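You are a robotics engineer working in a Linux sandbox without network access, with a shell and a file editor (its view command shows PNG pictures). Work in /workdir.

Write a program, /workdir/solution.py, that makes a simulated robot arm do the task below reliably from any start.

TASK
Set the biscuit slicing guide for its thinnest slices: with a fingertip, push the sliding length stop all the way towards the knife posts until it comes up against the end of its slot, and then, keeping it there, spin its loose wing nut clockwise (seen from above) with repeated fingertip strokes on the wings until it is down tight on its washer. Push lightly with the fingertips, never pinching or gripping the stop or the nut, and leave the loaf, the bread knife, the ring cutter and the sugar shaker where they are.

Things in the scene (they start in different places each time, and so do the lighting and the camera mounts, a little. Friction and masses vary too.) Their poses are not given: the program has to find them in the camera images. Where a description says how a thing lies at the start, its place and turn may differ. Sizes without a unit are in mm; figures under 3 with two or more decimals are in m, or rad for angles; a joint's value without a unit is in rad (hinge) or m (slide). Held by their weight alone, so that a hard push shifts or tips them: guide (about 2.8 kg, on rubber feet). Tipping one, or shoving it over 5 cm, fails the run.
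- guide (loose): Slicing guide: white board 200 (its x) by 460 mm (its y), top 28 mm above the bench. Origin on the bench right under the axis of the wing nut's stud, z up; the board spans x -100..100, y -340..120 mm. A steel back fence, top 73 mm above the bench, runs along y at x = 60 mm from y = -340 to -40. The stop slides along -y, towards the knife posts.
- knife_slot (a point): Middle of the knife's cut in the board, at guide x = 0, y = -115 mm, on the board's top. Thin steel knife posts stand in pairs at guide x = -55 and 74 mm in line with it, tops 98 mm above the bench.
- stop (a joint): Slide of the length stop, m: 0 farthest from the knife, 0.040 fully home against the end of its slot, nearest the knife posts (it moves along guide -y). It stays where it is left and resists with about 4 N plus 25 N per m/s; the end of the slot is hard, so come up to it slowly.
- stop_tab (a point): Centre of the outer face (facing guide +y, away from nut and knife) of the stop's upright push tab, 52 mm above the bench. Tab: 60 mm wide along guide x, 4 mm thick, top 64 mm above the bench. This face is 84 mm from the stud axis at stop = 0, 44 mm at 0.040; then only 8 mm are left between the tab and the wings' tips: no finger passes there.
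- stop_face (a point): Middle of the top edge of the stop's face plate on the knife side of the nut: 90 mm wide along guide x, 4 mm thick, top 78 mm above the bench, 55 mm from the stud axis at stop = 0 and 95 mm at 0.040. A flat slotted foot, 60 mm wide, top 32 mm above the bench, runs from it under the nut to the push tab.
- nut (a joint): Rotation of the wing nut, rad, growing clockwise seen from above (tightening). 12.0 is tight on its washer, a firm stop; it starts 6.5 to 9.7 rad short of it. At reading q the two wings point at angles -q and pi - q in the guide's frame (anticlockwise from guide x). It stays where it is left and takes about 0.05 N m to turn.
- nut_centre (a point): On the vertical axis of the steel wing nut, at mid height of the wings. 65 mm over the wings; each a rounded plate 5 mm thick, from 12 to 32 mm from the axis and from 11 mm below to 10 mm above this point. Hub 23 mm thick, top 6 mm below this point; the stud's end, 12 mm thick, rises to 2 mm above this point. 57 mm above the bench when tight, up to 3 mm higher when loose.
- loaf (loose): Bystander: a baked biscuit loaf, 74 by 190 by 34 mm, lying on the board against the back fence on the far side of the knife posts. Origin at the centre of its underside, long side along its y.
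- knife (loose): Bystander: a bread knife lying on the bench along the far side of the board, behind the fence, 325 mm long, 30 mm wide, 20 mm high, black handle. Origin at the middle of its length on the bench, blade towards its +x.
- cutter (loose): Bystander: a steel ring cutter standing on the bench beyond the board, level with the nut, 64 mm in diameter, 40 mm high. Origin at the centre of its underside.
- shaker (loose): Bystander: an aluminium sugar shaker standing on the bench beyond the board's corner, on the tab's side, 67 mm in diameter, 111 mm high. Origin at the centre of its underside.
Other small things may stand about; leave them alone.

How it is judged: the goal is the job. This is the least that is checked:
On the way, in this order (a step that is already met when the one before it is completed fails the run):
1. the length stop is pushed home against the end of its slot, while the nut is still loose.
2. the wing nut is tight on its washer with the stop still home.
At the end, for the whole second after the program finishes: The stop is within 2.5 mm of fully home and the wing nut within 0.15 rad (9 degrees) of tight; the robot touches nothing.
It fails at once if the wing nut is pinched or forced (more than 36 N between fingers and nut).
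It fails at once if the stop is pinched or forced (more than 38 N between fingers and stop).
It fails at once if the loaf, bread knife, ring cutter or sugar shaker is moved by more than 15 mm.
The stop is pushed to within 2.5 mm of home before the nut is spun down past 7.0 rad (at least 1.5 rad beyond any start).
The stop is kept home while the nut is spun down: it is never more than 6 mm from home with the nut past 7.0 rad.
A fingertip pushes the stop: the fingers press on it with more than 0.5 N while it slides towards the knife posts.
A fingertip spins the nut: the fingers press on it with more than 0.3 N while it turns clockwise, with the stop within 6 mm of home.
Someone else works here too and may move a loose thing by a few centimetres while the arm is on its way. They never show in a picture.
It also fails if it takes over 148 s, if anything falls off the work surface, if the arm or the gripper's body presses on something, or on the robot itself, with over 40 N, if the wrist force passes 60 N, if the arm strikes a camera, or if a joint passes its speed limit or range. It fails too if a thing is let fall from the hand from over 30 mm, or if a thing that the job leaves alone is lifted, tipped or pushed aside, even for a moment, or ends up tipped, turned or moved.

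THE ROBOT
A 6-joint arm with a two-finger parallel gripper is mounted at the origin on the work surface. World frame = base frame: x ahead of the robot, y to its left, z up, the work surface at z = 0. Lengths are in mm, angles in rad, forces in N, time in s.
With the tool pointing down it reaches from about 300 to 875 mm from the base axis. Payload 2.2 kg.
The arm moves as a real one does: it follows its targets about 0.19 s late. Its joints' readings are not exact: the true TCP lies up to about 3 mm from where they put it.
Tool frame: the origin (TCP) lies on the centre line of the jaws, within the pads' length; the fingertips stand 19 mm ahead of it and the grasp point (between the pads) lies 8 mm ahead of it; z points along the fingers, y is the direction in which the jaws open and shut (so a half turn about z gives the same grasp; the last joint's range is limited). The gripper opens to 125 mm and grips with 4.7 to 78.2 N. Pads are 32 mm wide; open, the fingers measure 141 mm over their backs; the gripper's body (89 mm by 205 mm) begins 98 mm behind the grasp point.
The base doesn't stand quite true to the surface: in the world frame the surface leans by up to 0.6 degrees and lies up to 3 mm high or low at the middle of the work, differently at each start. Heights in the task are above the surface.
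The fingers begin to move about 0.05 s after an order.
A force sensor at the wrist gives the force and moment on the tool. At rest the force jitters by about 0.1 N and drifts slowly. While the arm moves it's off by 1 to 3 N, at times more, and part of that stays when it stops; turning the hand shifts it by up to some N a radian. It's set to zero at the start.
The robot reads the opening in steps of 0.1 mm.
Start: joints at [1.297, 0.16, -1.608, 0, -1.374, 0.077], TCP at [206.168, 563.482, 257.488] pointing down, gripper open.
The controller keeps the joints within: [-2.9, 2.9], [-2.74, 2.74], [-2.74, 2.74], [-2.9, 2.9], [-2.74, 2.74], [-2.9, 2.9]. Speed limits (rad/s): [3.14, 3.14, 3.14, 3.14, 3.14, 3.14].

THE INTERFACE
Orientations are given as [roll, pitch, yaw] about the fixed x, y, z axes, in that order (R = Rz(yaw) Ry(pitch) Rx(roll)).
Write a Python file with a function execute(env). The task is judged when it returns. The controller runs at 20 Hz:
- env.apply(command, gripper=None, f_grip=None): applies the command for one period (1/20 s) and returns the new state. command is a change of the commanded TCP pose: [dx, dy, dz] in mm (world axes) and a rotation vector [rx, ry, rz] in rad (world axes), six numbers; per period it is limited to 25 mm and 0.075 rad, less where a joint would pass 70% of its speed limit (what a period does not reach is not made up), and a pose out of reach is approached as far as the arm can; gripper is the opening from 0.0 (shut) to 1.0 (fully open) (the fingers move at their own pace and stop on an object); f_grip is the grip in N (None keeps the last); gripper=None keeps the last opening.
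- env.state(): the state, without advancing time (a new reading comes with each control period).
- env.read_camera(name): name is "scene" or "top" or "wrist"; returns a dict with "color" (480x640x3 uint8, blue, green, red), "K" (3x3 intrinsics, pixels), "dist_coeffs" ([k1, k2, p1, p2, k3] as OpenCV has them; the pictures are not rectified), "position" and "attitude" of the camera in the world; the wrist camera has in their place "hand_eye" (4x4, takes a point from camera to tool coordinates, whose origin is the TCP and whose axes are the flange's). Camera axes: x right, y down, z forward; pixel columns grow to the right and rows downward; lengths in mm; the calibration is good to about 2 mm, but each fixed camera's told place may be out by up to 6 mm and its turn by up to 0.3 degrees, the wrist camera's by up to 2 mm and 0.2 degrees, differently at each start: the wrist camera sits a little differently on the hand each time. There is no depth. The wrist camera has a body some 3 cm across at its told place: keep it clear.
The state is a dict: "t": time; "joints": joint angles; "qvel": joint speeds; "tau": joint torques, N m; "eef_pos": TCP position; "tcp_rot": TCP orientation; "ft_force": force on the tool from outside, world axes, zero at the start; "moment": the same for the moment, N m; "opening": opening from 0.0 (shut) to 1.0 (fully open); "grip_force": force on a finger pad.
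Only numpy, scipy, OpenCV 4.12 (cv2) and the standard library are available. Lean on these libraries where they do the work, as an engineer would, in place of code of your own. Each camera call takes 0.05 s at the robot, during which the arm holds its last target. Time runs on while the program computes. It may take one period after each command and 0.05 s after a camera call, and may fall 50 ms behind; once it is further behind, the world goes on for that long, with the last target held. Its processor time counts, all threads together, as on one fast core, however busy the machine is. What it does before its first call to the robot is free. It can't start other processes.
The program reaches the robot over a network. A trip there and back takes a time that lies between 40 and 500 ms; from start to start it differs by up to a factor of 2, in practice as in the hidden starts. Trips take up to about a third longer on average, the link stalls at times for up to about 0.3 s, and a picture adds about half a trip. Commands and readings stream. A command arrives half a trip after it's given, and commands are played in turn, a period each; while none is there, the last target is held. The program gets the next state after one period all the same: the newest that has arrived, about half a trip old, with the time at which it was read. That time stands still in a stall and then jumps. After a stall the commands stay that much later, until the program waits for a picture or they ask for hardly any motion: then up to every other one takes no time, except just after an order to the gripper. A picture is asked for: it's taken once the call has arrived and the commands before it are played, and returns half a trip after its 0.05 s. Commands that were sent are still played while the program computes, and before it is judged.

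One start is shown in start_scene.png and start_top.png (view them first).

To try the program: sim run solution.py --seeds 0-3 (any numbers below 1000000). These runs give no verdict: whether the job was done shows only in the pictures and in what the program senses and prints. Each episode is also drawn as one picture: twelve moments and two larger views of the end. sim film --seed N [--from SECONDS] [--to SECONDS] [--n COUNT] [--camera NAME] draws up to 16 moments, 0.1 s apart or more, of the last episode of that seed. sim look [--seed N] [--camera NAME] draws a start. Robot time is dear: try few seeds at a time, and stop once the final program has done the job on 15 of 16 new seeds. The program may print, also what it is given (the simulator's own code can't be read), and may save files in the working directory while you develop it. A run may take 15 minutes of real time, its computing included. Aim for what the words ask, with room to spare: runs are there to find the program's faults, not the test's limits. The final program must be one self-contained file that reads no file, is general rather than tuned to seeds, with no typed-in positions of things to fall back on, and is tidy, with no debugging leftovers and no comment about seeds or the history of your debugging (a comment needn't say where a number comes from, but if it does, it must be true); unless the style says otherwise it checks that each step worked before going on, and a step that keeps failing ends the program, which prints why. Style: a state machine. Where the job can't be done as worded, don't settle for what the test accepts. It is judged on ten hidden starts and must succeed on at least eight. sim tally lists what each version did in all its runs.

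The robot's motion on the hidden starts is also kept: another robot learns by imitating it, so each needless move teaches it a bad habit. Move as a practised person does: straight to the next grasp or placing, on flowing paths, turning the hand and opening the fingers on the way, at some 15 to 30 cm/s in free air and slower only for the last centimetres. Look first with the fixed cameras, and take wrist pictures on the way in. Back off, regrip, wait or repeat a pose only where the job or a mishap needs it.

View /workdir/start_scene.png

View /workdir/start_top.png

```bash
cd /workdir; ls -la; sim --help; for c in run film look tally; do sim $c --help; done; nproc; python3 -V
```

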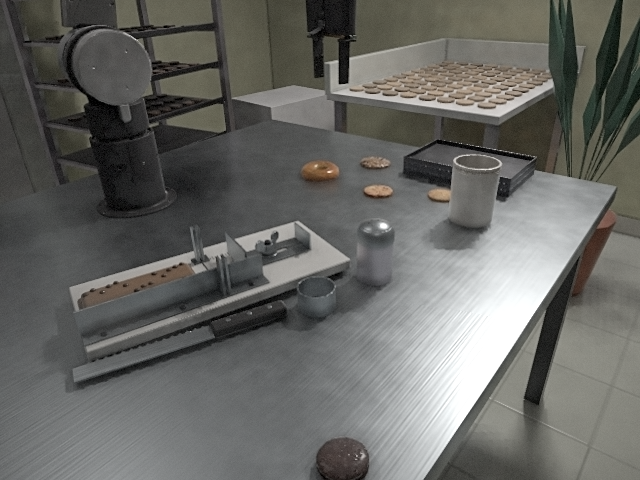

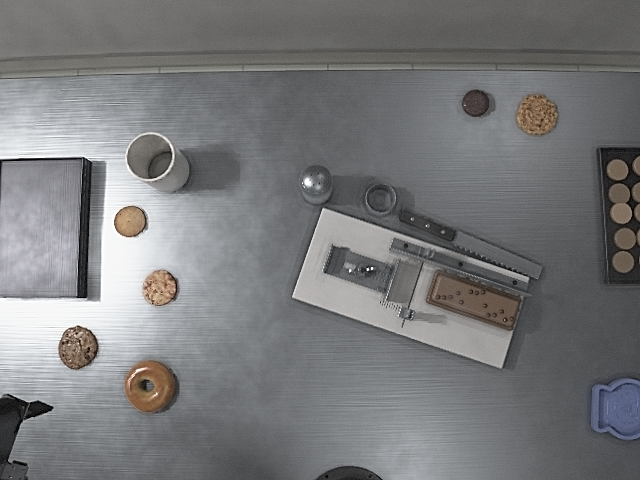

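```text
total 848
drwxr-xr-x  3 agent agent   4096 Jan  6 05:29 .
drwxr-xr-x 23 root  root    4096 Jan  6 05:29 ..
drwxr-xr-x  2 agent agent   4096 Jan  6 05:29 pics
-rw-r--r--  1 agent agent 443541 Jan  1  1970 start_scene.png
-rw-r--r--  1 agent agent 409364 Jan  1  1970 start_top.png
usage: sim [-h] {run,look,film,tally} ...

positional arguments:
  {run,look,film,tally}

options:
  -h, --help            show this help message and exit
usage: sim run [-h] [--seeds SEEDS] [--film] program

positional arguments:
  program

options:
  -h, --help     show this help message and exit
  --seeds SEEDS
  --film
usage: sim film [-h] [--seed SEED] [--from START] [--to STOP] [--n N]
                [--camera CAMERA]

options:
  -h, --help       show this help message and exit
  --seed SEED
  --from START
  --to STOP
  --n N
  --camera CAMERA
usage: sim look [-h] [--seed SEED] [--camera CAMERA]

options:
  -h, --help       show this help message and exit
  --seed SEED
  --camera CAMERA
usage: sim tally [-h] [program]

positional arguments:
  program

options:
  -h, --help  show this help message and exit
4
Python 3.13.15
```

```bash
cd /workdir; for s in 0 1 2 3 4 5 6 7; do sim look --seed $s --camera top; done; sim look --seed 0 --camera wrist; sim look --seed 0; ls pics
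```

```text
picture: /workdir/pics/look_1.png
picture: /workdir/pics/look_2.png
picture: /workdir/pics/look_3.png
picture: /workdir/pics/look_4.png
picture: /workdir/pics/look_5.png
picture: /workdir/pics/look_6.png
picture: /workdir/pics/look_7.png
picture: /workdir/pics/look_8.png
picture: /workdir/pics/look_9.png
picture: /workdir/pics/look_10.png
look_1.png
look_10.png
look_2.png
look_3.png
look_4.png
look_5.png
look_6.png
look_7.png
look_8.png
look_9.png
```

```bash
cd /workdir; python3 -c "
import cv2,numpy as np
I=[cv2.imread(f'pics/look_{i}.png') for i in range(1,11)]
print([i.shape for i in I])
cv2.imwrite('m.png',np.vstack([np.hstack(I[i:i+3]) for i in (0,3,6)]))
"
```

View /workdir/m.png

```text
[(480, 640, 3), (480, 640, 3), (480, 640, 3), (480, 640, 3), (480, 640, 3), (480, 640, 3), (480, 640, 3), (480, 640, 3), (480, 640, 3), (480, 640, 3)]
```

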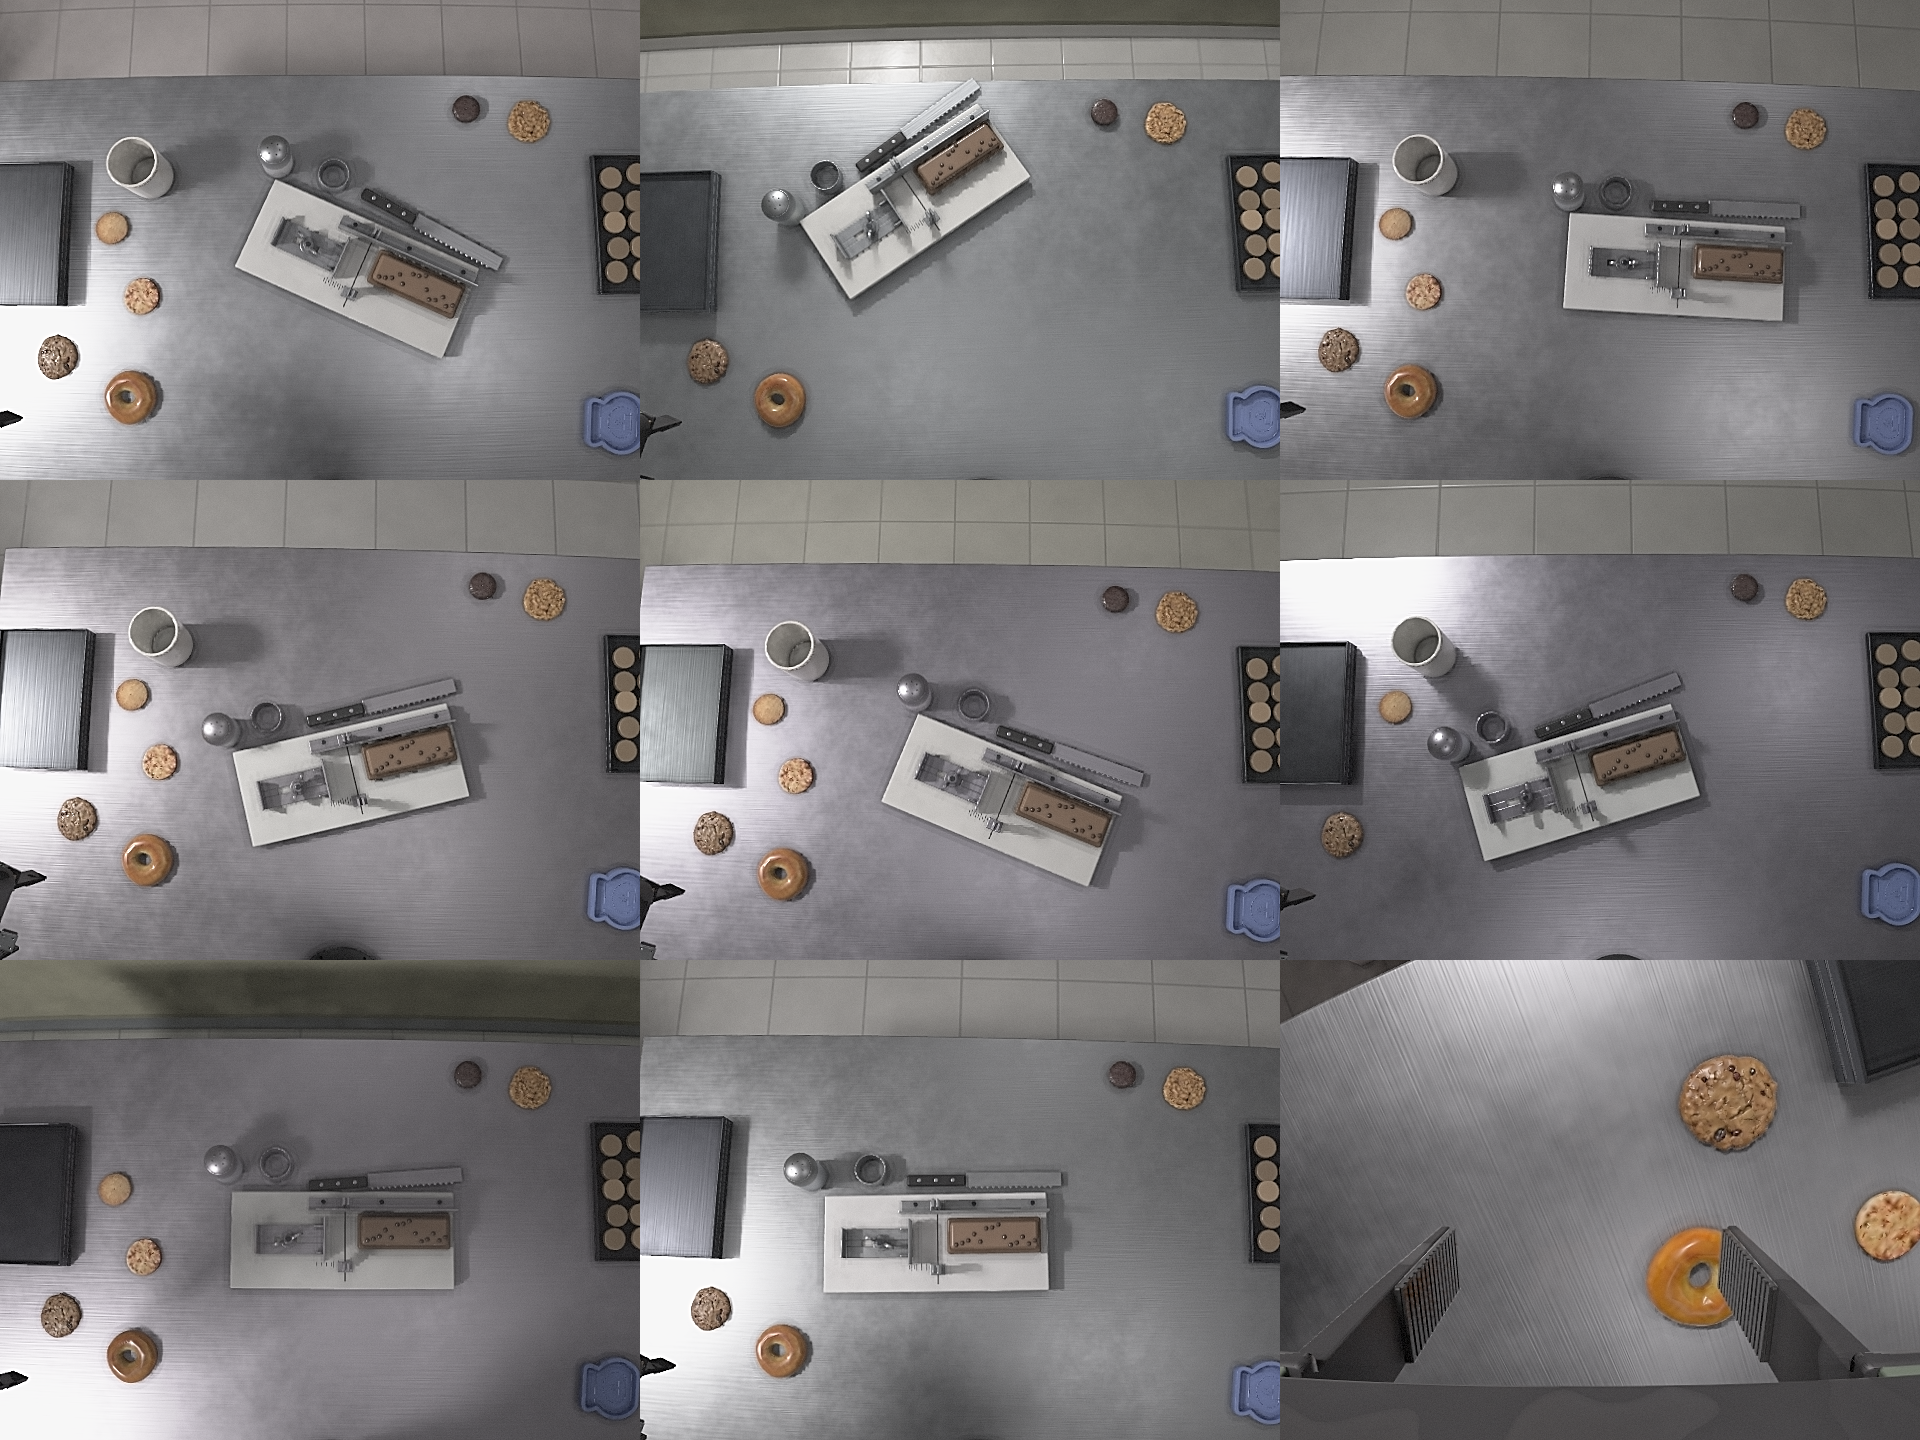

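```bash
cd /workdir; mkdir -p d; cat > probe1.py <<'E'
import pickle, numpy as np, time
def execute(env):
    out={}
    s=env.state(); print(s)
    for n in ("top","scene","wrist"):
        c=env.read_camera(n); out[n]=c
        print(n,{k:v for k,v in c.items() if k!='color'}, env.state()['t'])
    for i in range(40):
        s=env.apply([0,0,0,0,0,0],gripper=0.0,f_grip=20)
        print(round(s['t'],2),round(s['opening'],3),s['grip_force'],s['ft_force'])
    for n in ("top","scene","wrist"):
        out[n+'2']=env.read_camera(n)
    out['s']=s
    pickle.dump(out,open('/workdir/d/p1.pkl','wb'))
E
sim run probe1.py --seeds 0; ls d pics
```

```text
seed 0: ran (7.61 s)
  peaks (forces smoothed over 0.04 s; joint_speed as a share of its limit): {'wrist_N': 0.16, 'joint_speed': 0.0}
  printed:
    {'t': 0.0, 'joints': array([ 1.29675106,  0.16011501, -1.60787784,  0.00250176, -1.37369222,
            0.07668122]), 'qvel': array([ 0.00098334, -0.00047785, -0.0003334 , -0.00047692, -0.00145966,
            0.00041336]), 'tau': array([-1.17724202e-02, -4.42748231e+01,  3.39315229e+01, -1.86611980e+00,
           -1.06760926e-02,  3.49606569e-03]), 'eef_pos': array([205.23679157, 563.6777954 , 257.28675254]), 'tcp_rot': array([-3.13915372e+00,  2.80683948e-04,  1.21958016e+00]), 'ft_force': array([0., 0., 0.]), 'moment': array([-6.94845687e-05, -9.77670080e-04,  5.91402799e-04]), 'grip_force': 0.0, 'opening': 0.9999840051183622}
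    top {'K': array([[580.09051541,   0.        , 326.58436374],
           [  0.        , 580.09051541, 233.05026821],
           [  0.        ,   0.        ,   1.        ]]), 'dist_coeffs': array([-0.09946122,  0.        ,  0.        ,  0.        ,  0.        ]), 'position': array([ 455.17303227,   10.86689671, 1210.04570018]), 'attitude': array([-3.01591994,  0.00361181, -1.57812858])} 0.5083
    scene {'K': array([[477.49201758,   0.        , 322.12137427],
           [  0.        , 477.49201758, 243.97510494],
           [  0.        ,   0.        ,   1.        ]]), 'dist_coeffs': array([-0.03538401,  0.        ,  0.        ,  0.        ,  0.        ]), 'position': array([1087.41851545, -586.41468609,  482.36937788]), 'attitude': array([-2.04829151, -0.00525836,  0.68645145])} 1.2583
    wrist {'K': array([[459.57739534,   0.        , 315.85672461],
           [  0.        , 459.57739534, 236.39449089],
           [  0.        ,   0.        ,   1.        ]]), 'dist_coeffs': array([-0.09579675,  0.        ,  0.        ,  0.        ,  0.        ]), 'hand_eye': array([[-3.86091285e-05, -9.66930688e-01, -2.55039299e-01,
             8.26809104e+01],
           [ 9.99999933e-01, -1.29862151e-04,  3.40961466e-04,
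             3.56725004e+00],
           [-3.62806056e-04, -2.55039269e-01,  9.66930628e-01,
            -1.86292587e+02],
           [ 0.00000000e+00,  0.00000000e+00,  0.00000000e+00,
             1.00000000e+00]])} 1.975
    2.02 1.0 0.0 [ 0.01521785 -0.05495658 -0.09199012]
    2.08 1.0 0.0 [ 0.23048805 -0.18448919 -0.16804793]
    2.1 1.0 0.0 [ 0.13462356 -0.22605975 -0.0858993 ]
    2.11 1.0 0.0 [ 0.00663112 -0.16929057 -0.08933309]
    2.16 1.0 0.0 [ 0.01332021 -0.0627611  -0.07844793]
    2.21 1.0 0.0 [-0.11478508 -0.09412053 -0.03056745]
    2.26 1.0 0.0 [ 0.15498071 -0.158183   -0.15743132]
    2.29 1.0 0.0 [-0.04435152 -0.00279708 -0.22422456]
    2.33 1.0 0.0 [ 0.13444997 -0.28437214 -0.229119  ]
    2.38 1.0 0.0 [ 0.08136103 -0.23190908 -0.12999239]
    2.42 1.0 0.0 [ 0.03706558 -0.09757866 -0.07478857]
    2.48 1.0 0.0 [ 0.09575466 -0.23043847 -0.29515049]
    2.63 0.779 0.0 [-0.01661195 -0.02582242 -0.01322021]
    2.67 0.689 0.0 [ 0.13381104 -0.09618453 -0.19671074]
    2.72 0.599 0.0 [ 0.11334663  0.02399284 -0.041403  ]
    2.77 0.489 0.0 [ 0.2217686   0.01405979 -0.16195992]
    2.82 0.379 0.0 [ 0.28869735 -0.27165577 -0.18825891]
    2.87 0.268 0.0 [ 0.00508037 -0.17035906 -0.08912953]
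    2.92 0.14 0.0 [ 0.2747896  -0.19354171 -0.13061624]
    2.98 0.051 0.0 [ 0.00572008 -0.27505777 -0.10248158]
    3.02 0.018 0.0 [ 0.16792304 -0.10008413 -0.07959682]
    3.06 0.009 0.0 [ 0.08207923 -0.23922887 -0.19825836]
    3.08 0.006 0.0 [ 0.15164588 -0.209538   -0.18642155]
    3.12 0.004 0.0 [ 0.23279487 -0.03830286 -0.23428769]
    3.17 0.004 0.0 [ 0.08220119 -0.17239827 -0.23929206]
    3.23 0.004 0.0 [ 0.24379193 -0.24950304 -0.1405594 ]
    3.25 0.004 0.0 [ 0.2048659  -0.21697616 -0.05034517]
    3.3 0.004 0.0 [ 0.17902086 -0.13652432 -0.17126141]
    3.35 0.004 0.0 [ 0.18512733 -0.16636484  0.07785803]
    3.4 0.004 0.0 [ 0.17593518 -0.15721883 -0.11312482]
    3.5 0.004 0.0 [ 0.2177802  -0.07109831 -0.10803853]
    3.55 0.004 0.0 [ 0.23132399 -0.23172657 -0.01214363]
    3.6 0.004 0.0 [ 0.03293186 -0.12221328 -0.13938663]
    3.63 0.004 0.0 [ 0.00767988 -0.16306578 -0.27087852]
    3.64 0.004 0.0 [ 0.14907251 -0.22756484 -0.09037411]
    3.69 0.004 0.0 [ 0.19214958 -0.16139669 -0.22152103]
    3.74 0.004 0.0 [ 0.02557752 -0.25886285 -0.06070049]
    3.79 0.004 0.0 [ 0.18662263 -0.12758908 -0.07541116]
    3.93 0.004 0.0 [ 0.08898372 -0.17059196 -0.41947948]
    3.98 0.004 0.0 [ 0.19302738 -0.19076505 -0.05870095]
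seed 0 drawn, picture: /workdir/pics/film_1_0.png
1 run
d:
p1.pkl

pics:
film_1_0.png
look_1.png
look_10.png
look_2.png
look_3.png
look_4.png
look_5.png
look_6.png
look_7.png
look_8.png
look_9.png
```

```bash
cd /workdir; python3 -c "
import cv2,numpy as np,pickle
o=pickle.load(open('d/p1.pkl','rb'))
up=lambda im,f:cv2.resize(im,None,fx=f,fy=f,interpolation=cv2.INTER_CUBIC)
a=up(o['wrist2']['color'],1.5);b=up(o['wrist']['color'],1.5)
c=up(o['scene']['color'][:120,240:400],6);d=up(o['scene2']['color'][:120,240:400],6)
cv2.imwrite('m.png',np.vstack([np.hstack([a,b]),np.hstack([c,d])]))
"
```

View /workdir/m.png

View /workdir/pics/film_1_0.png

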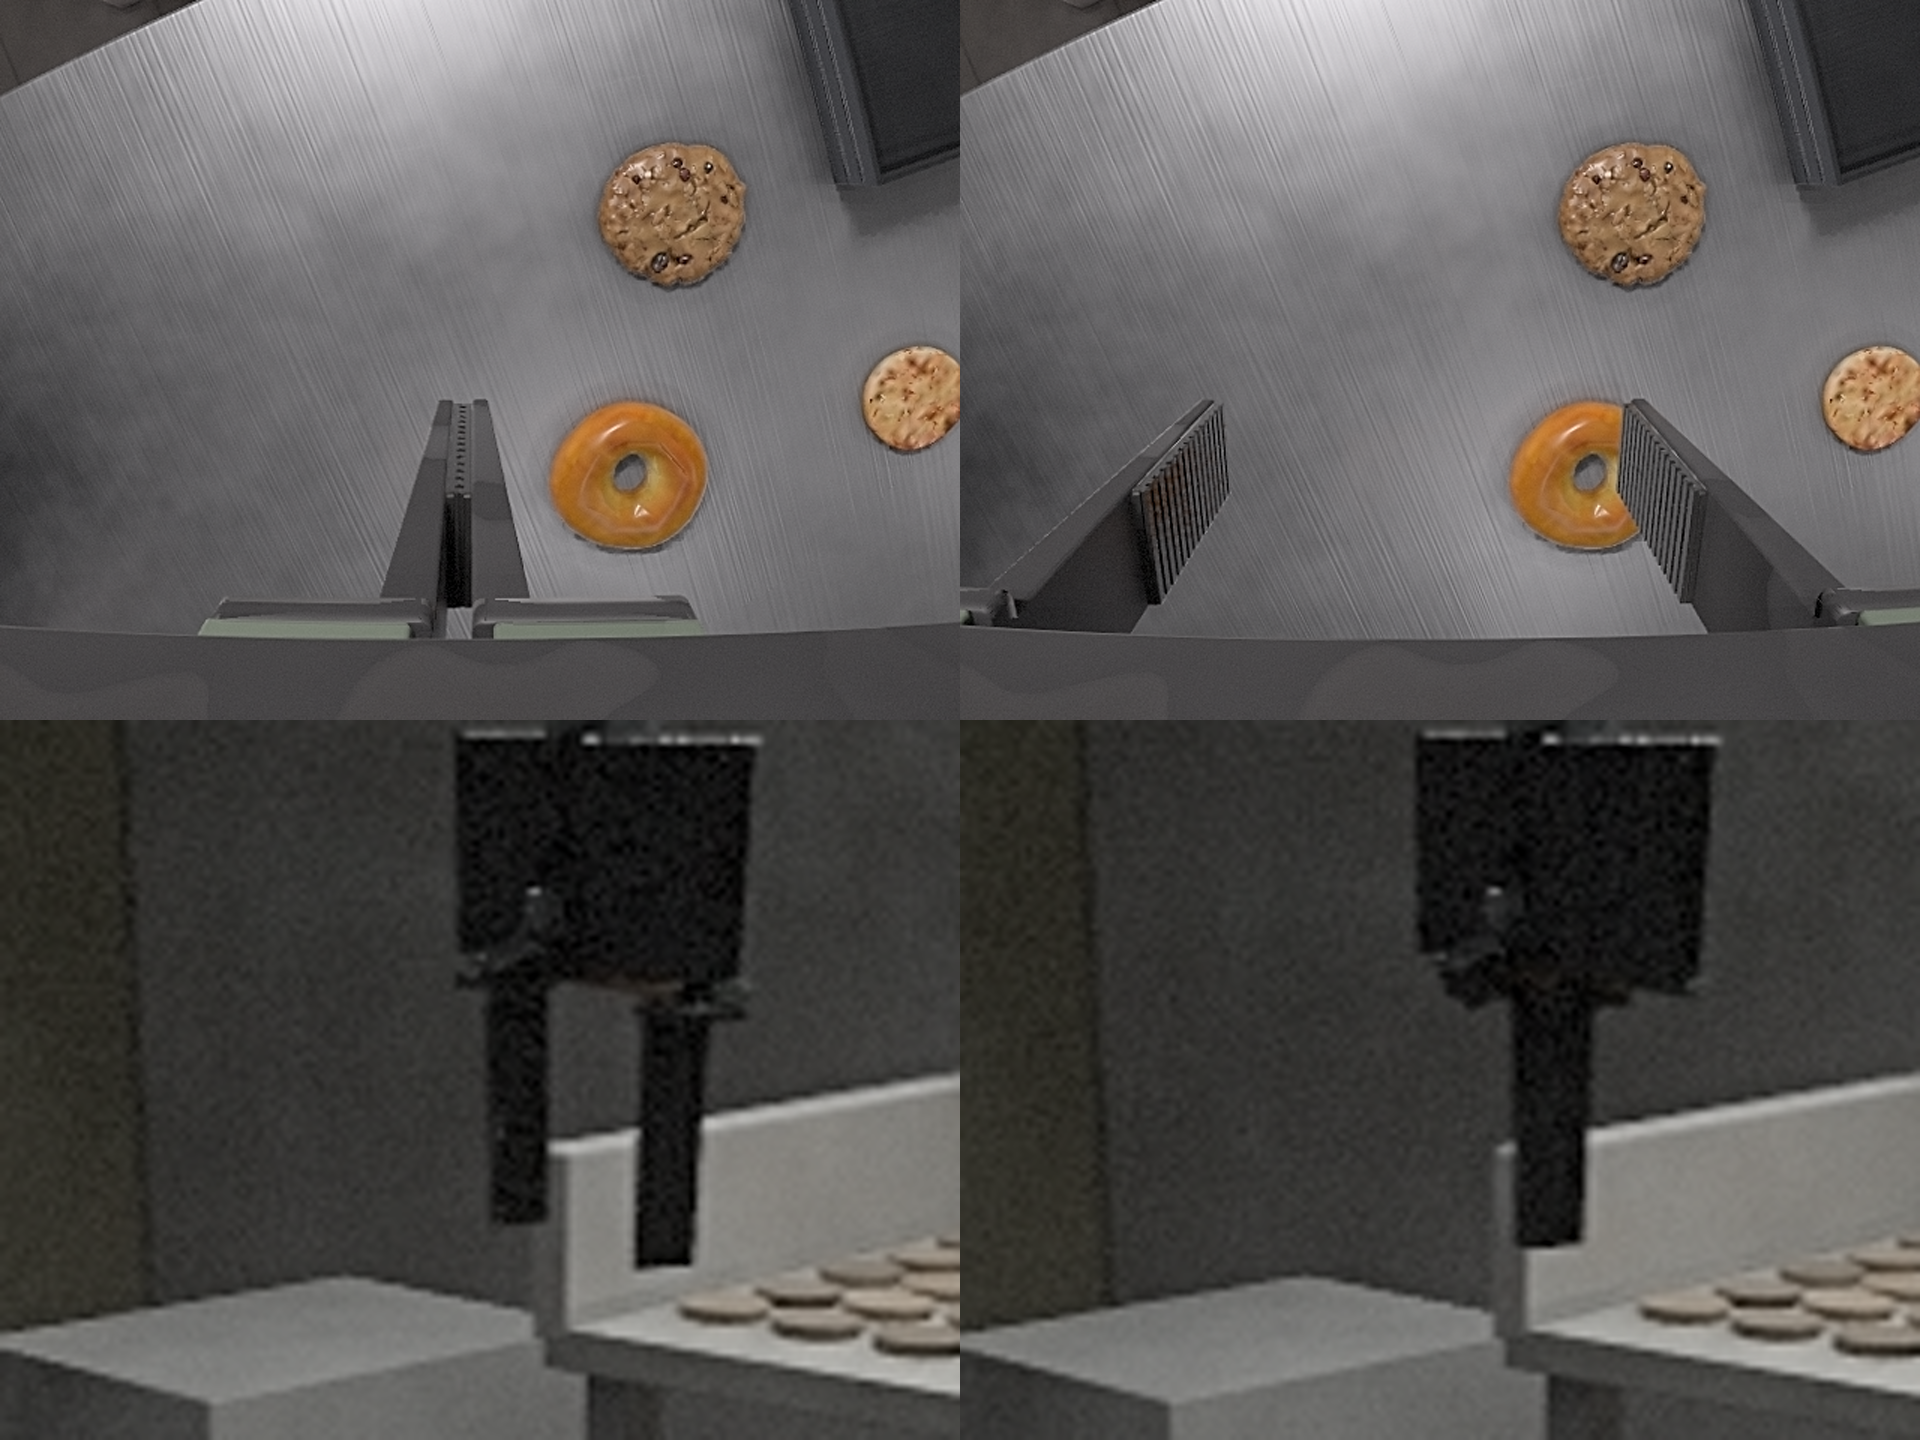

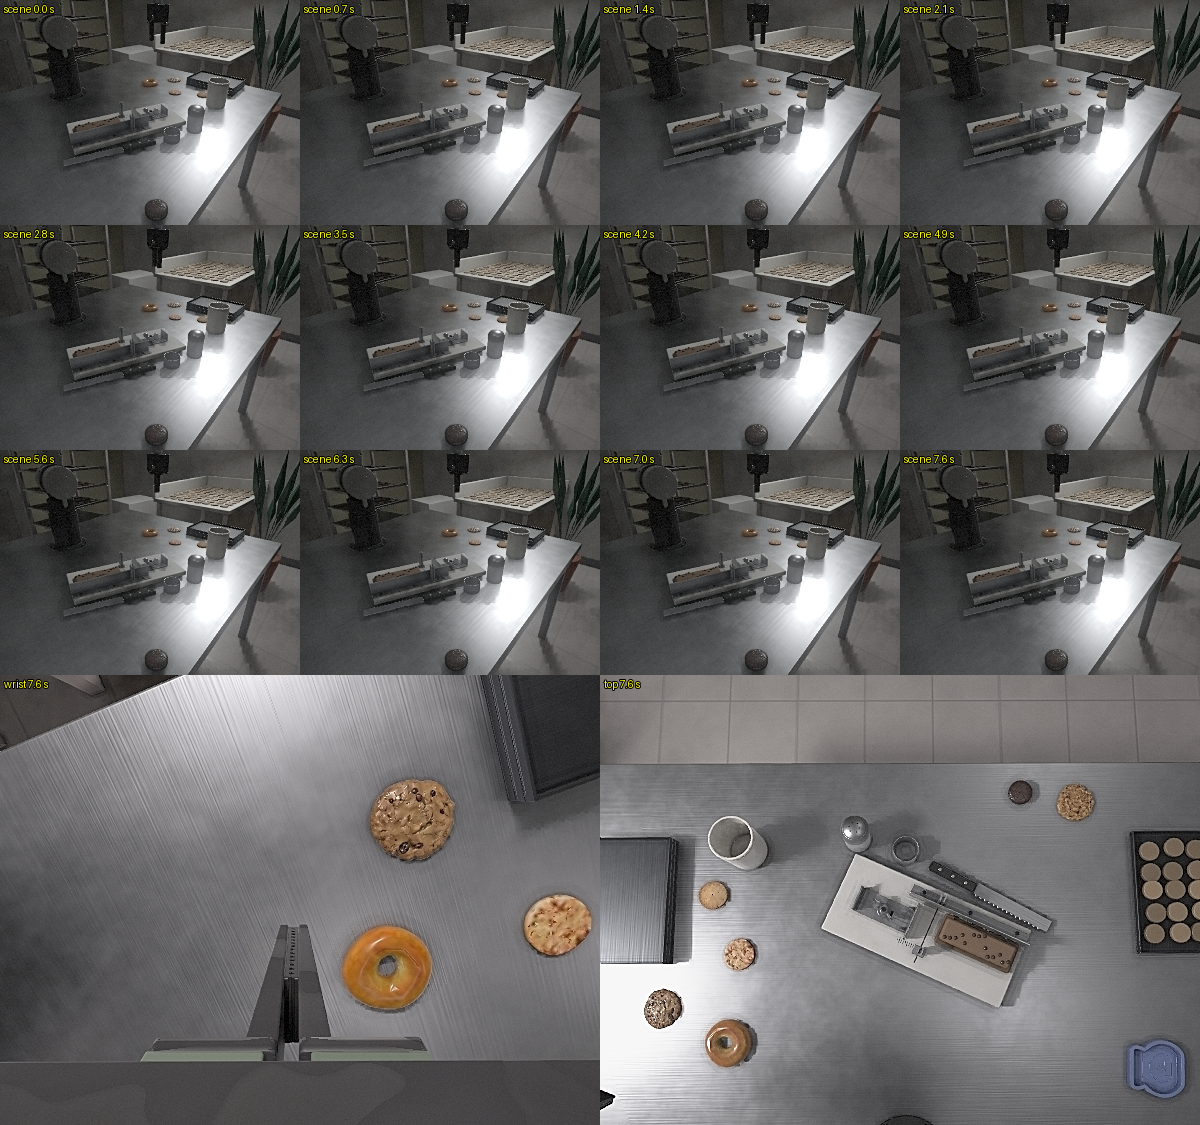

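```bash
cd /workdir; for s in $(seq 8 23); do sim look --seed $s --camera top >/dev/null; done
cat > vis0.py <<'E'
import cv2, numpy as np
from scipy.spatial.transform import Rotation as Rot
def pose(R,p):
    T=np.eye(4);T[:3,:3]=R;T[:3,3]=p;return T
def planar(x,y,yaw,z=0.): return pose(Rot.from_euler('z',yaw).as_matrix(),[x,y,z])
class View:
    def __init__(s,shot,T):
        s.color=shot['color'];s.K=shot['K'];s.k1=shot['dist_coeffs'][0];s.T=T
        s.gray=cv2.cvtColor(s.color,cv2.COLOR_BGR2GRAY).astype(np.float32)
    def project(s,P,F=np.eye(4)):
        M=np.linalg.inv(s.T)@F
        c=P@M[:3,:3].T+M[:3,3]
        n=c[...,:2]/c[...,2:]
        r2=np.minimum((n*n).sum(-1,keepdims=True),1.5)
        return n*(1+s.k1*r2)*s.K[0,0]+s.K[:2,2]
    def plan(s,img,F,xs,ys,z):
        X,Y=np.meshgrid(xs,ys,indexing='ij')
        uv=s.project(np.dstack([X,Y,np.full(X.shape,z)]),F).astype(np.float32)
        return cv2.remap(img,uv,None,cv2.INTER_LINEAR,borderMode=cv2.BORDER_REPLICATE)
def find(v):
    xs=np.arange(150,1000,2.);ys=np.arange(-600,600,2.)
    im=v.plan(v.color,np.eye(4),xs,ys,62.)
    hsv=cv2.cvtColor(cv2.GaussianBlur(im,(0,0),1.5),cv2.COLOR_BGR2HSV)
    m=cv2.inRange(hsv,(2,55,30),(25,255,255))
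    m=cv2.morphologyEx(m,cv2.MORPH_OPEN,np.ones((5,5),np.uint8))
    best=None
    for c in cv2.findContours(m,cv2.RETR_EXTERNAL,cv2.CHAIN_APPROX_SIMPLE)[0]:
        (u,w),(a,b),ang=cv2.minAreaRect(c)
        if a<b:a,b,ang=b,a,ang+90
        e=abs(a*2-190)+abs(b*2-74)+100*(1-cv2.contourArea(c)/(a*b+1e-6))
        if best is None or e<best[0]: best=(e,xs[0]+2*w,ys[0]+2*u,-np.radians(ang),a*2,b*2)
    e,x,y,yaw0,a,b=best
    res=[]
    g=np.log(v.gray+10)
    for flip in (0,np.pi):
      for dy in np.radians(np.arange(-6,6.1,1.)):
        F=planar(x,y,yaw0+flip+dy)
        xs=np.arange(-170,131,2.);ys=np.arange(-160,411,2.)
        p=v.plan(g,F,xs,ys,28.)
        gx=np.clip(cv2.Sobel(p,-1,0,1)/4,-.3,.3);gy=np.clip(cv2.Sobel(p,-1,1,0)/4,-.3,.3)
        ex=cv2.blur(gx,(231,1),anchor=(0,0));ey=cv2.blur(gy,(1,101),anchor=(0,0))
        n,k=len(xs)-100,len(ys)-230
        sc=ex[:n,:k]-ex[100:,:k]+ey[:n,:k]-ey[:n,230:]
        i,j=np.unravel_index(sc.argmax(),sc.shape)
        res.append((sc[i,j],flip,F@planar(xs[i]+100,ys[j]+340,0),xs[i]+100,ys[j]+340))
    res.sort(key=lambda r:-r[0])
    other=[r[0] for r in res if r[1]!=res[0][1]][0]
    return res[0][2],(round(e),round(a),round(b),round(float(res[0][0]),2),round(float(other),2),res[0][3:])
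if __name__=='__main__':
    import pickle,time
    o=pickle.load(open('d/p1.pkl','rb'))['top'];T=pose(Rot.from_euler('xyz',o['attitude']).as_matrix(),o['position'])
    tiles=[]
    for i in list(range(1,9))+list(range(11,27)):
        o['color']=cv2.imread(f'pics/look_{i}.png');v=View(o,T);t=time.time();G,info=find(v)
        print(i,G[:2,3].round(),round(np.degrees(np.arctan2(G[1,0],G[0,0]))),info,round(time.time()-t,2))
        p=v.plan(v.color,G,np.arange(-140,220,1.2),np.arange(-370,200,1.2),28.)
        cv2.rectangle(p,(25,33),(408,200),(0,0,255),1);tiles.append(p)
    cv2.imwrite('m.png',np.vstack([np.hstack(tiles[i:i+4]) for i in range(0,24,4)]))
E
python3 vis0.py
```

View /workdir/m.png

```text
1 [578.  54.] -24 (20, 182, 67, 1.12, 0.54, (np.float64(-16.0), np.float64(230.0))) 0.08
2 [617. 208.] 34 (40, 177, 61, 0.84, 0.43, (np.float64(-10.0), np.float64(224.0))) 0.07
3 [542. -24.] -4 (33, 175, 64, 0.6, 0.35, (np.float64(-12.0), np.float64(224.0))) 0.08
4 [461.  69.] 13 (25, 178, 69, 0.56, 0.47, (np.float64(-10.0), np.float64(226.0))) 0.08
5 [468.  41.] -23 (26, 178, 67, 0.51, 0.32, (np.float64(-20.0), np.float64(224.0))) 0.07
6 [435. 179.] 17 (25, 179, 68, 0.79, 0.53, (np.float64(-14.0), np.float64(236.0))) 0.08
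7 [510.  91.] 0 (70, 170, 55, 0.68, 0.5, (np.float64(-12.0), np.float64(228.0))) 0.08
8 [503. 189.] 1 (26, 179, 65, 0.95, 0.41, (np.float64(-10.0), np.float64(228.0))) 0.07
11 [506.  38.] -20 (29, 177, 66, 0.76, 0.46, (np.float64(-14.0), np.float64(226.0))) 0.08
12 [637.  80.] 36 (23, 178, 69, 0.67, 0.35, (np.float64(-16.0), np.float64(216.0))) 0.07
13 [706.  15.] -25 (28, 176, 66, 0.83, 0.48, (np.float64(-14.0), np.float64(220.0))) 0.08
14 [494.  -1.] -21 (28, 176, 65, 0.5, 0.28, (np.float64(-12.0), np.float64(224.0))) 0.08
15 [582.  22.] -7 (27, 177, 67, 0.76, 0.49, (np.float64(-16.0), np.float64(228.0))) 0.08
16 [517. 134.] 16 (55, 173, 58, 0.73, 0.52, (np.float64(-16.0), np.float64(228.0))) 0.07
17 [582.  99.] -8 (25, 178, 67, 0.77, 0.54, (np.float64(-16.0), np.float64(234.0))) 0.06
18 [631. 146.] -4 (56, 170, 56, 0.57, 0.43, (np.float64(-16.0), np.float64(236.0))) 0.07
19 [533. -54.] -23 (25, 178, 67, 0.71, 0.46, (np.float64(-18.0), np.float64(228.0))) 0.08
20 [455.  66.] -8 (42, 173, 62, 0.71, 0.38, (np.float64(-18.0), np.float64(228.0))) 0.07
21 [509.  80.] -15 (28, 177, 67, 0.58, 0.4, (np.float64(-12.0), np.float64(220.0))) 0.07
22 [488. 191.] -12 (37, 171, 63, 0.47, 0.26, (np.float64(-18.0), np.float64(228.0))) 0.08
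23 [ 696. -258.] 39 (134, 86, 83, 0.07, 0.05, (np.float64(-24.0), np.float64(192.0))) 0.08
24 [601. 114.] -19 (28, 177, 66, 1.12, 0.52, (np.float64(-14.0), np.float64(236.0))) 0.08
25 [523.  28.] 4 (21, 182, 66, 1.14, 0.54, (np.float64(-18.0), np.float64(226.0))) 0.08
26 [634.  12.] -19 (28, 176, 66, 0.71, 0.3, (np.float64(-10.0), np.float64(226.0))) 0.09
```

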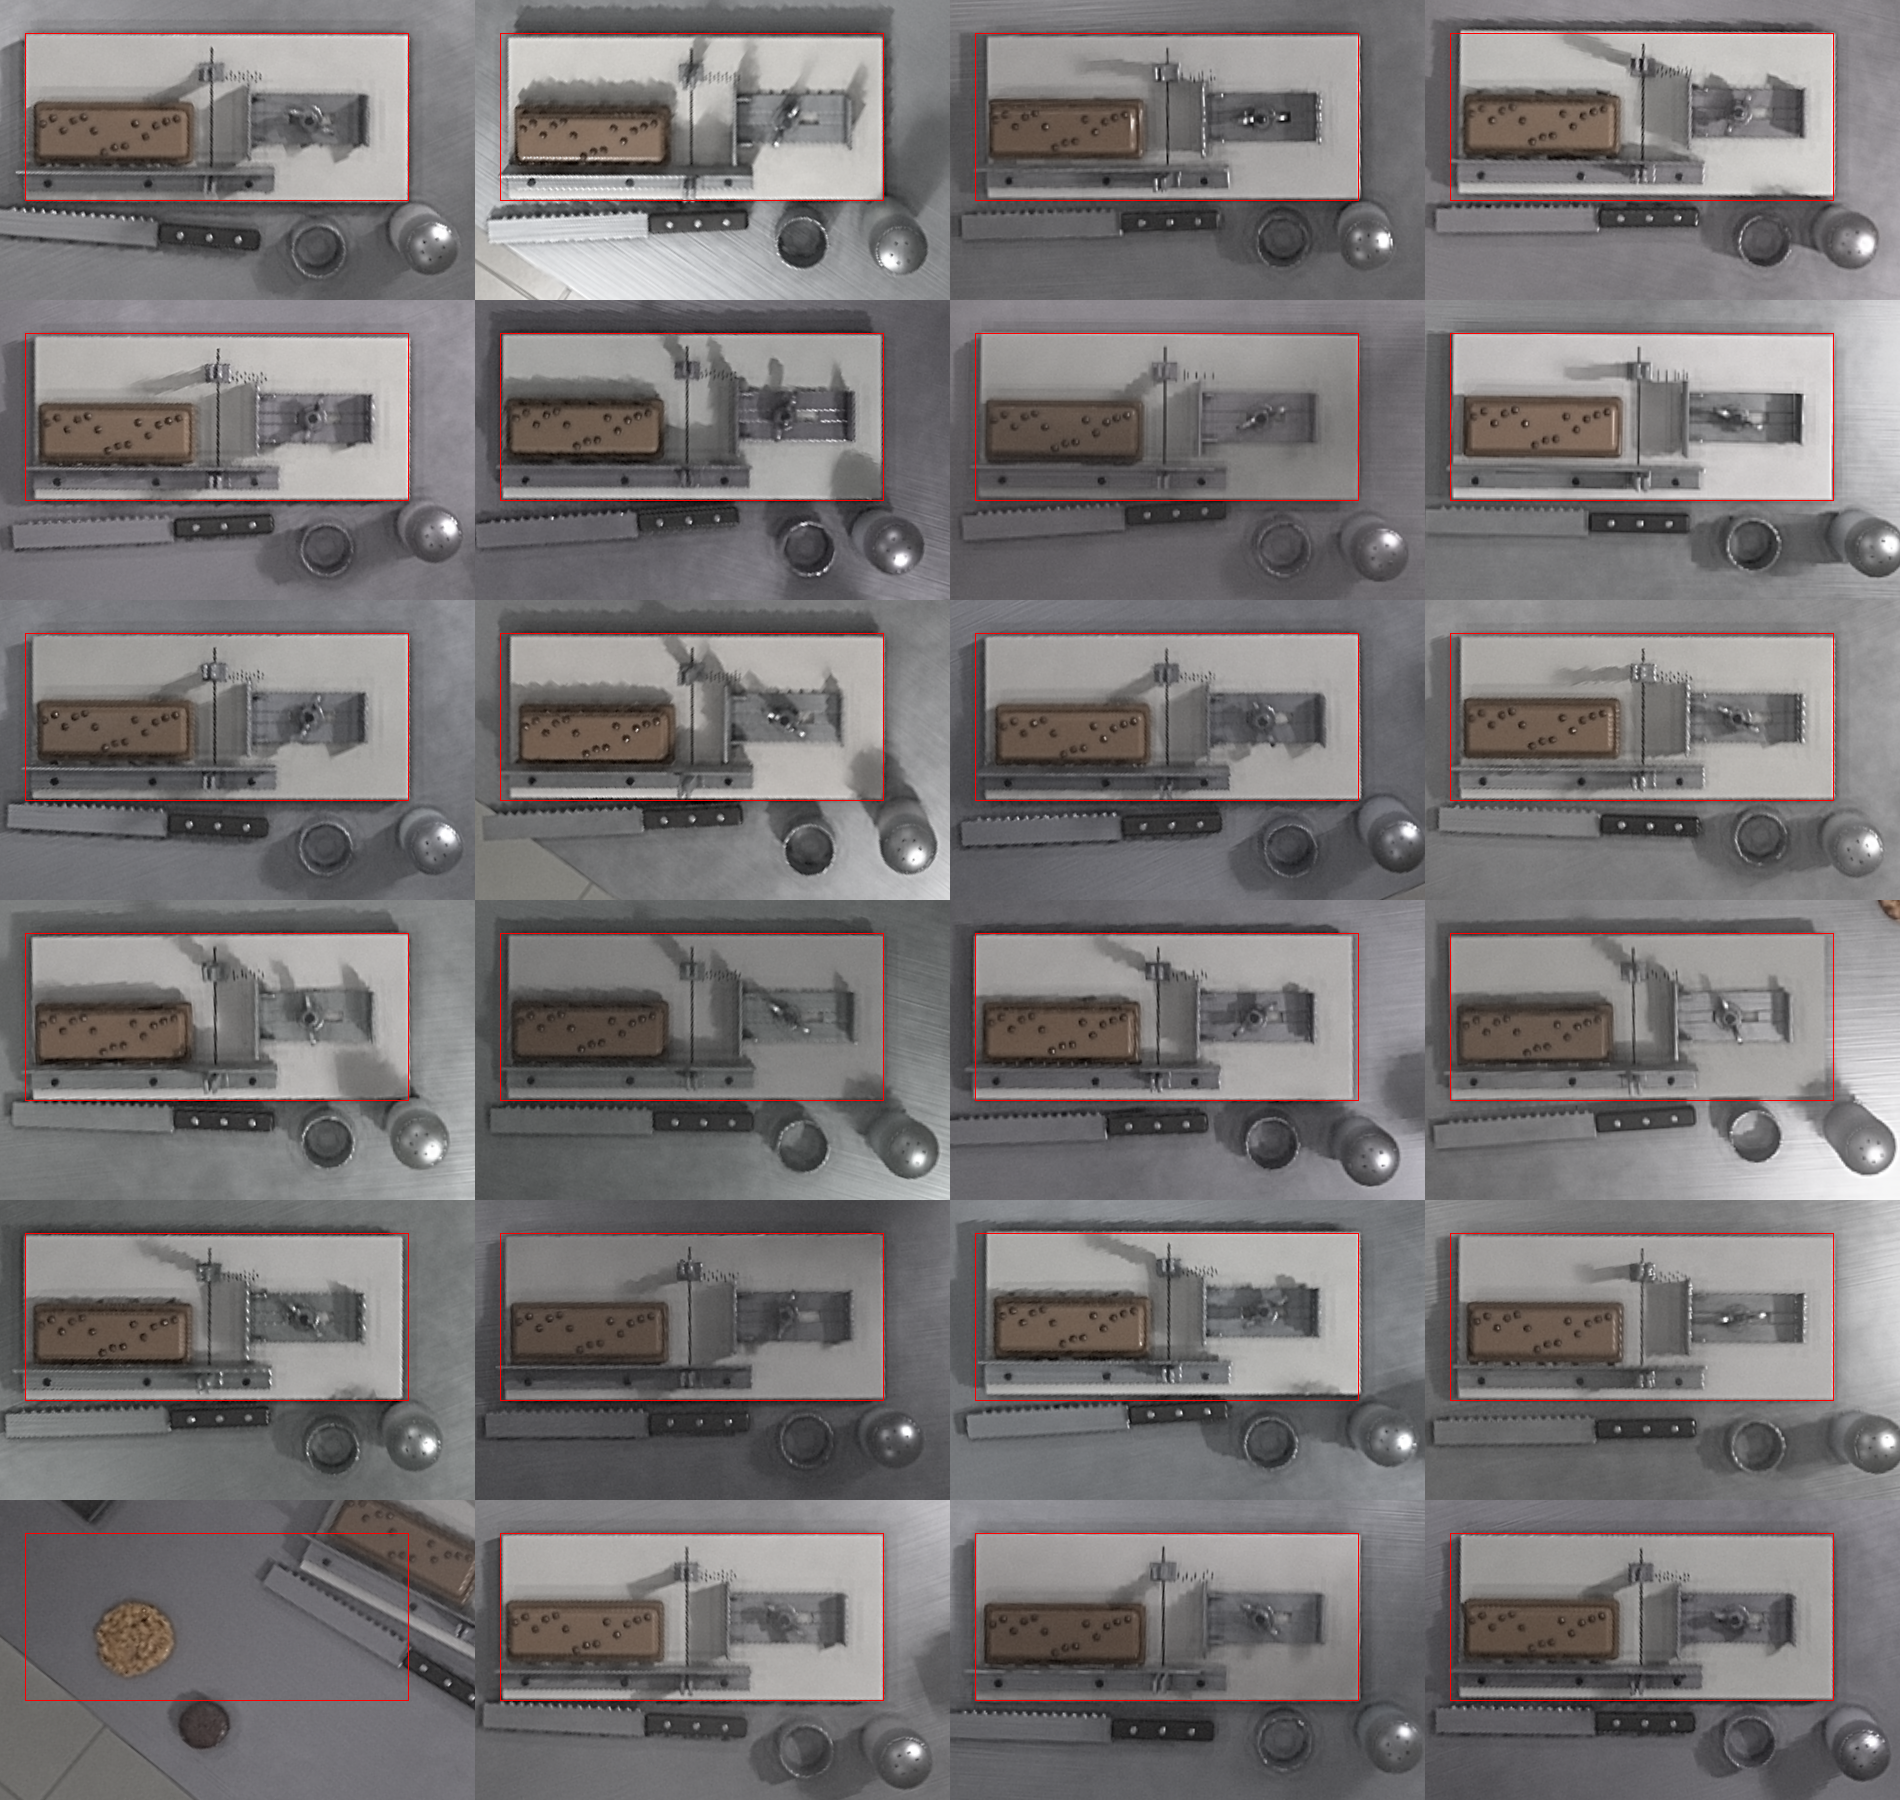

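```bash
cd /workdir; python3 - <<'E'
s=open('vis0.py').read()
s=s.replace("""    hsv=cv2.cvtColor(cv2.GaussianBlur(im,(0,0),1.5),cv2.COLOR_BGR2HSV)
    m=cv2.inRange(hsv,(2,55,30),(25,255,255))
""","""    b=cv2.GaussianBlur(im,(0,0),1.5).astype(np.float32)+5
    w=np.log(b[...,2]/b[...,0]);w-=np.median(w[::4,::4])
    m=(w>0.16).astype(np.uint8)
""")
open('vis0.py','w').write(s)
E
python3 vis0.py | cut -c1-60
cat > p2body.py <<'E'
import pickle
def tool(s): return pose(Rot.from_euler('xyz',s['tcp_rot']).as_matrix(),s['eef_pos'])
def execute(env):
    shots=[];log=[]
    s=env.state();cur=[tool(s)]
    def snap(n):
        c=env.read_camera(n);c['state']=env.state();c['name']=n;c['cmd']=cur[0].copy();shots.append(c);return c
    def ap(d):
        s=env.apply(d,gripper=0.,f_grip=20);log.append((s,cur[0].copy()));return s
    def go(T,dur,hold=8):
        A=cur[0].copy();dp=T[:3,3]-A[:3,3];rv=Rot.from_matrix(T[:3,:3]@A[:3,:3].T).as_rotvec()
        n=int(dur*20);u=np.linspace(0,1,n+1);u=u*u*(3-2*u)
        for a,b in zip(u,u[1:]):
            cur[0]=pose(Rot.from_rotvec(rv*b).as_matrix()@A[:3,:3],A[:3,3]+dp*b)
            ap(np.r_[dp,rv]*(b-a))
        for i in range(hold): ap(np.zeros(6))
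    c=snap('top');G,info=find(View(c,pose(Rot.from_euler('xyz',c['attitude']).as_matrix(),c['position'])));print(G[:2,3],info)
    def at(x,y,z,yaw=0): return G@planar(x,y,yaw,z+19)@pose(np.diag([1,-1,-1.]),[0,0,0])
    go(at(0,105,160),3,2);snap('wrist');snap('wrist')
    go(at(0,105,105),1);snap('wrist')
    go(at(0,55,90),1);snap('wrist')
    go(at(-40,0,110),1);snap('wrist')
    go(at(0,105,105,-np.pi/2),2);snap('wrist');snap('top')
    pickle.dump((G,shots,log),open('/workdir/d/p2_%d.pkl'%G[0,3],'wb'))
E
sed '/^if __name__/,$d' vis0.py | cat - p2body.py > probe2.py; sim run probe2.py --seeds 0-2; ls d
```

```text
1 [580.  52.] -24 (10, 187, 74, 1.11, 0.55, (np.float64(-14.
2 [617. 208.] 34 (19, 182, 77, 0.77, 0.43, (np.float64(-16.0
3 [542. -21.] -4 (20, 181, 69, 0.59, 0.35, (np.float64(-12.0
4 [461.  70.] 13 (17, 182, 73, 0.56, 0.45, (np.float64(-10.0
5 [470.  40.] -23 (15, 184, 71, 0.55, 0.31, (np.float64(-18.
6 [434. 178.] 16 (14, 184, 73, 0.76, 0.54, (np.float64(-16.0
7 [512.  90.] -1 (22, 180, 64, 0.7, 0.48, (np.float64(-14.0)
8 [504. 189.] 0 (16, 182, 68, 0.93, 0.41, (np.float64(-12.0)
11 [506.  37.] -21 (13, 185, 73, 0.79, 0.41, (np.float64(-14
12 [638.  81.] 36 (13, 184, 74, 0.64, 0.36, (np.float64(-16.
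13 [707.  14.] -25 (13, 183, 74, 0.8, 0.5, (np.float64(-12.0
14 [494.  -1.] -21 (18, 182, 69, 0.51, 0.28, (np.float64(-12
15 [580.  22.] -6 (16, 183, 72, 0.79, 0.48, (np.float64(-16.
16 [517. 133.] 16 (23, 180, 68, 0.66, 0.5, (np.float64(-14.0
17 [581.  98.] -8 (13, 184, 73, 0.79, 0.55, (np.float64(-16.
18 [629. 144.] -4 (26, 179, 66, 0.59, 0.42, (np.float64(-14.
19 [529. -62.] -23 (14, 184, 72, 0.69, 0.44, (np.float64(-18
20 [455.  66.] -8 (18, 182, 69, 0.71, 0.39, (np.float64(-18.
21 [504.  82.] -15 (12, 185, 73, 0.62, 0.41, (np.float64(-16
22 [490. 191.] -12 (23, 179, 68, 0.54, 0.27, (np.float64(-18
23 [495.  -3.] 12 (23, 180, 68, 0.61, 0.35, (np.float64(-12.
24 [601. 114.] -19 (16, 182, 72, 1.13, 0.52, (np.float64(-14
25 [522.  28.] 4 (9, 188, 72, 1.13, 0.53, (np.float64(-18.0)
26 [634.  12.] -19 (17, 181, 73, 0.76, 0.34, (np.float64(-10
seed 0: ran (17.37 s, 0.1 s of it while the program computed)
  peaks (forces smoothed over 0.04 s; joint_speed as a share of its limit): {'wrist_N': 0.8, 'joint_speed': 0.39}
  printed:
    [578.36342085  52.46522716] (10, 187, 73, 1.12, 0.54, (np.float64(-16.0), np.float64(228.0)))
seed 1: ran (15.45 s, 0.11 s of it while the program computed)
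  peaks (forces smoothed over 0.04 s; joint_speed as a share of its limit): {'wrist_N': 1.05, 'joint_speed': 0.41}
  printed:
    [616.92429262 229.13027764] (18, 185, 78, 0.99, 0.44, (np.float64(-18.0), np.float64(230.0)))
seed 2: ran (18.57 s, 0.12 s of it while the program computed)
  peaks (forces smoothed over 0.04 s; joint_speed as a share of its limit): {'wrist_N': 2.03, 'joint_speed': 0.41}
  printed:
    [544.04189149 -21.83432735] (12, 186, 71, 1.12, 0.51, (np.float64(-12.0), np.float64(232.0)))
seed 0 drawn, picture: /workdir/pics/film_4_0.png
seed 1 drawn, picture: /workdir/pics/film_4_1.png
seed 2 drawn, picture: /workdir/pics/film_4_2.png
3 run
p1.pkl
p2_544.pkl
p2_578.pkl
p2_616.pkl
```

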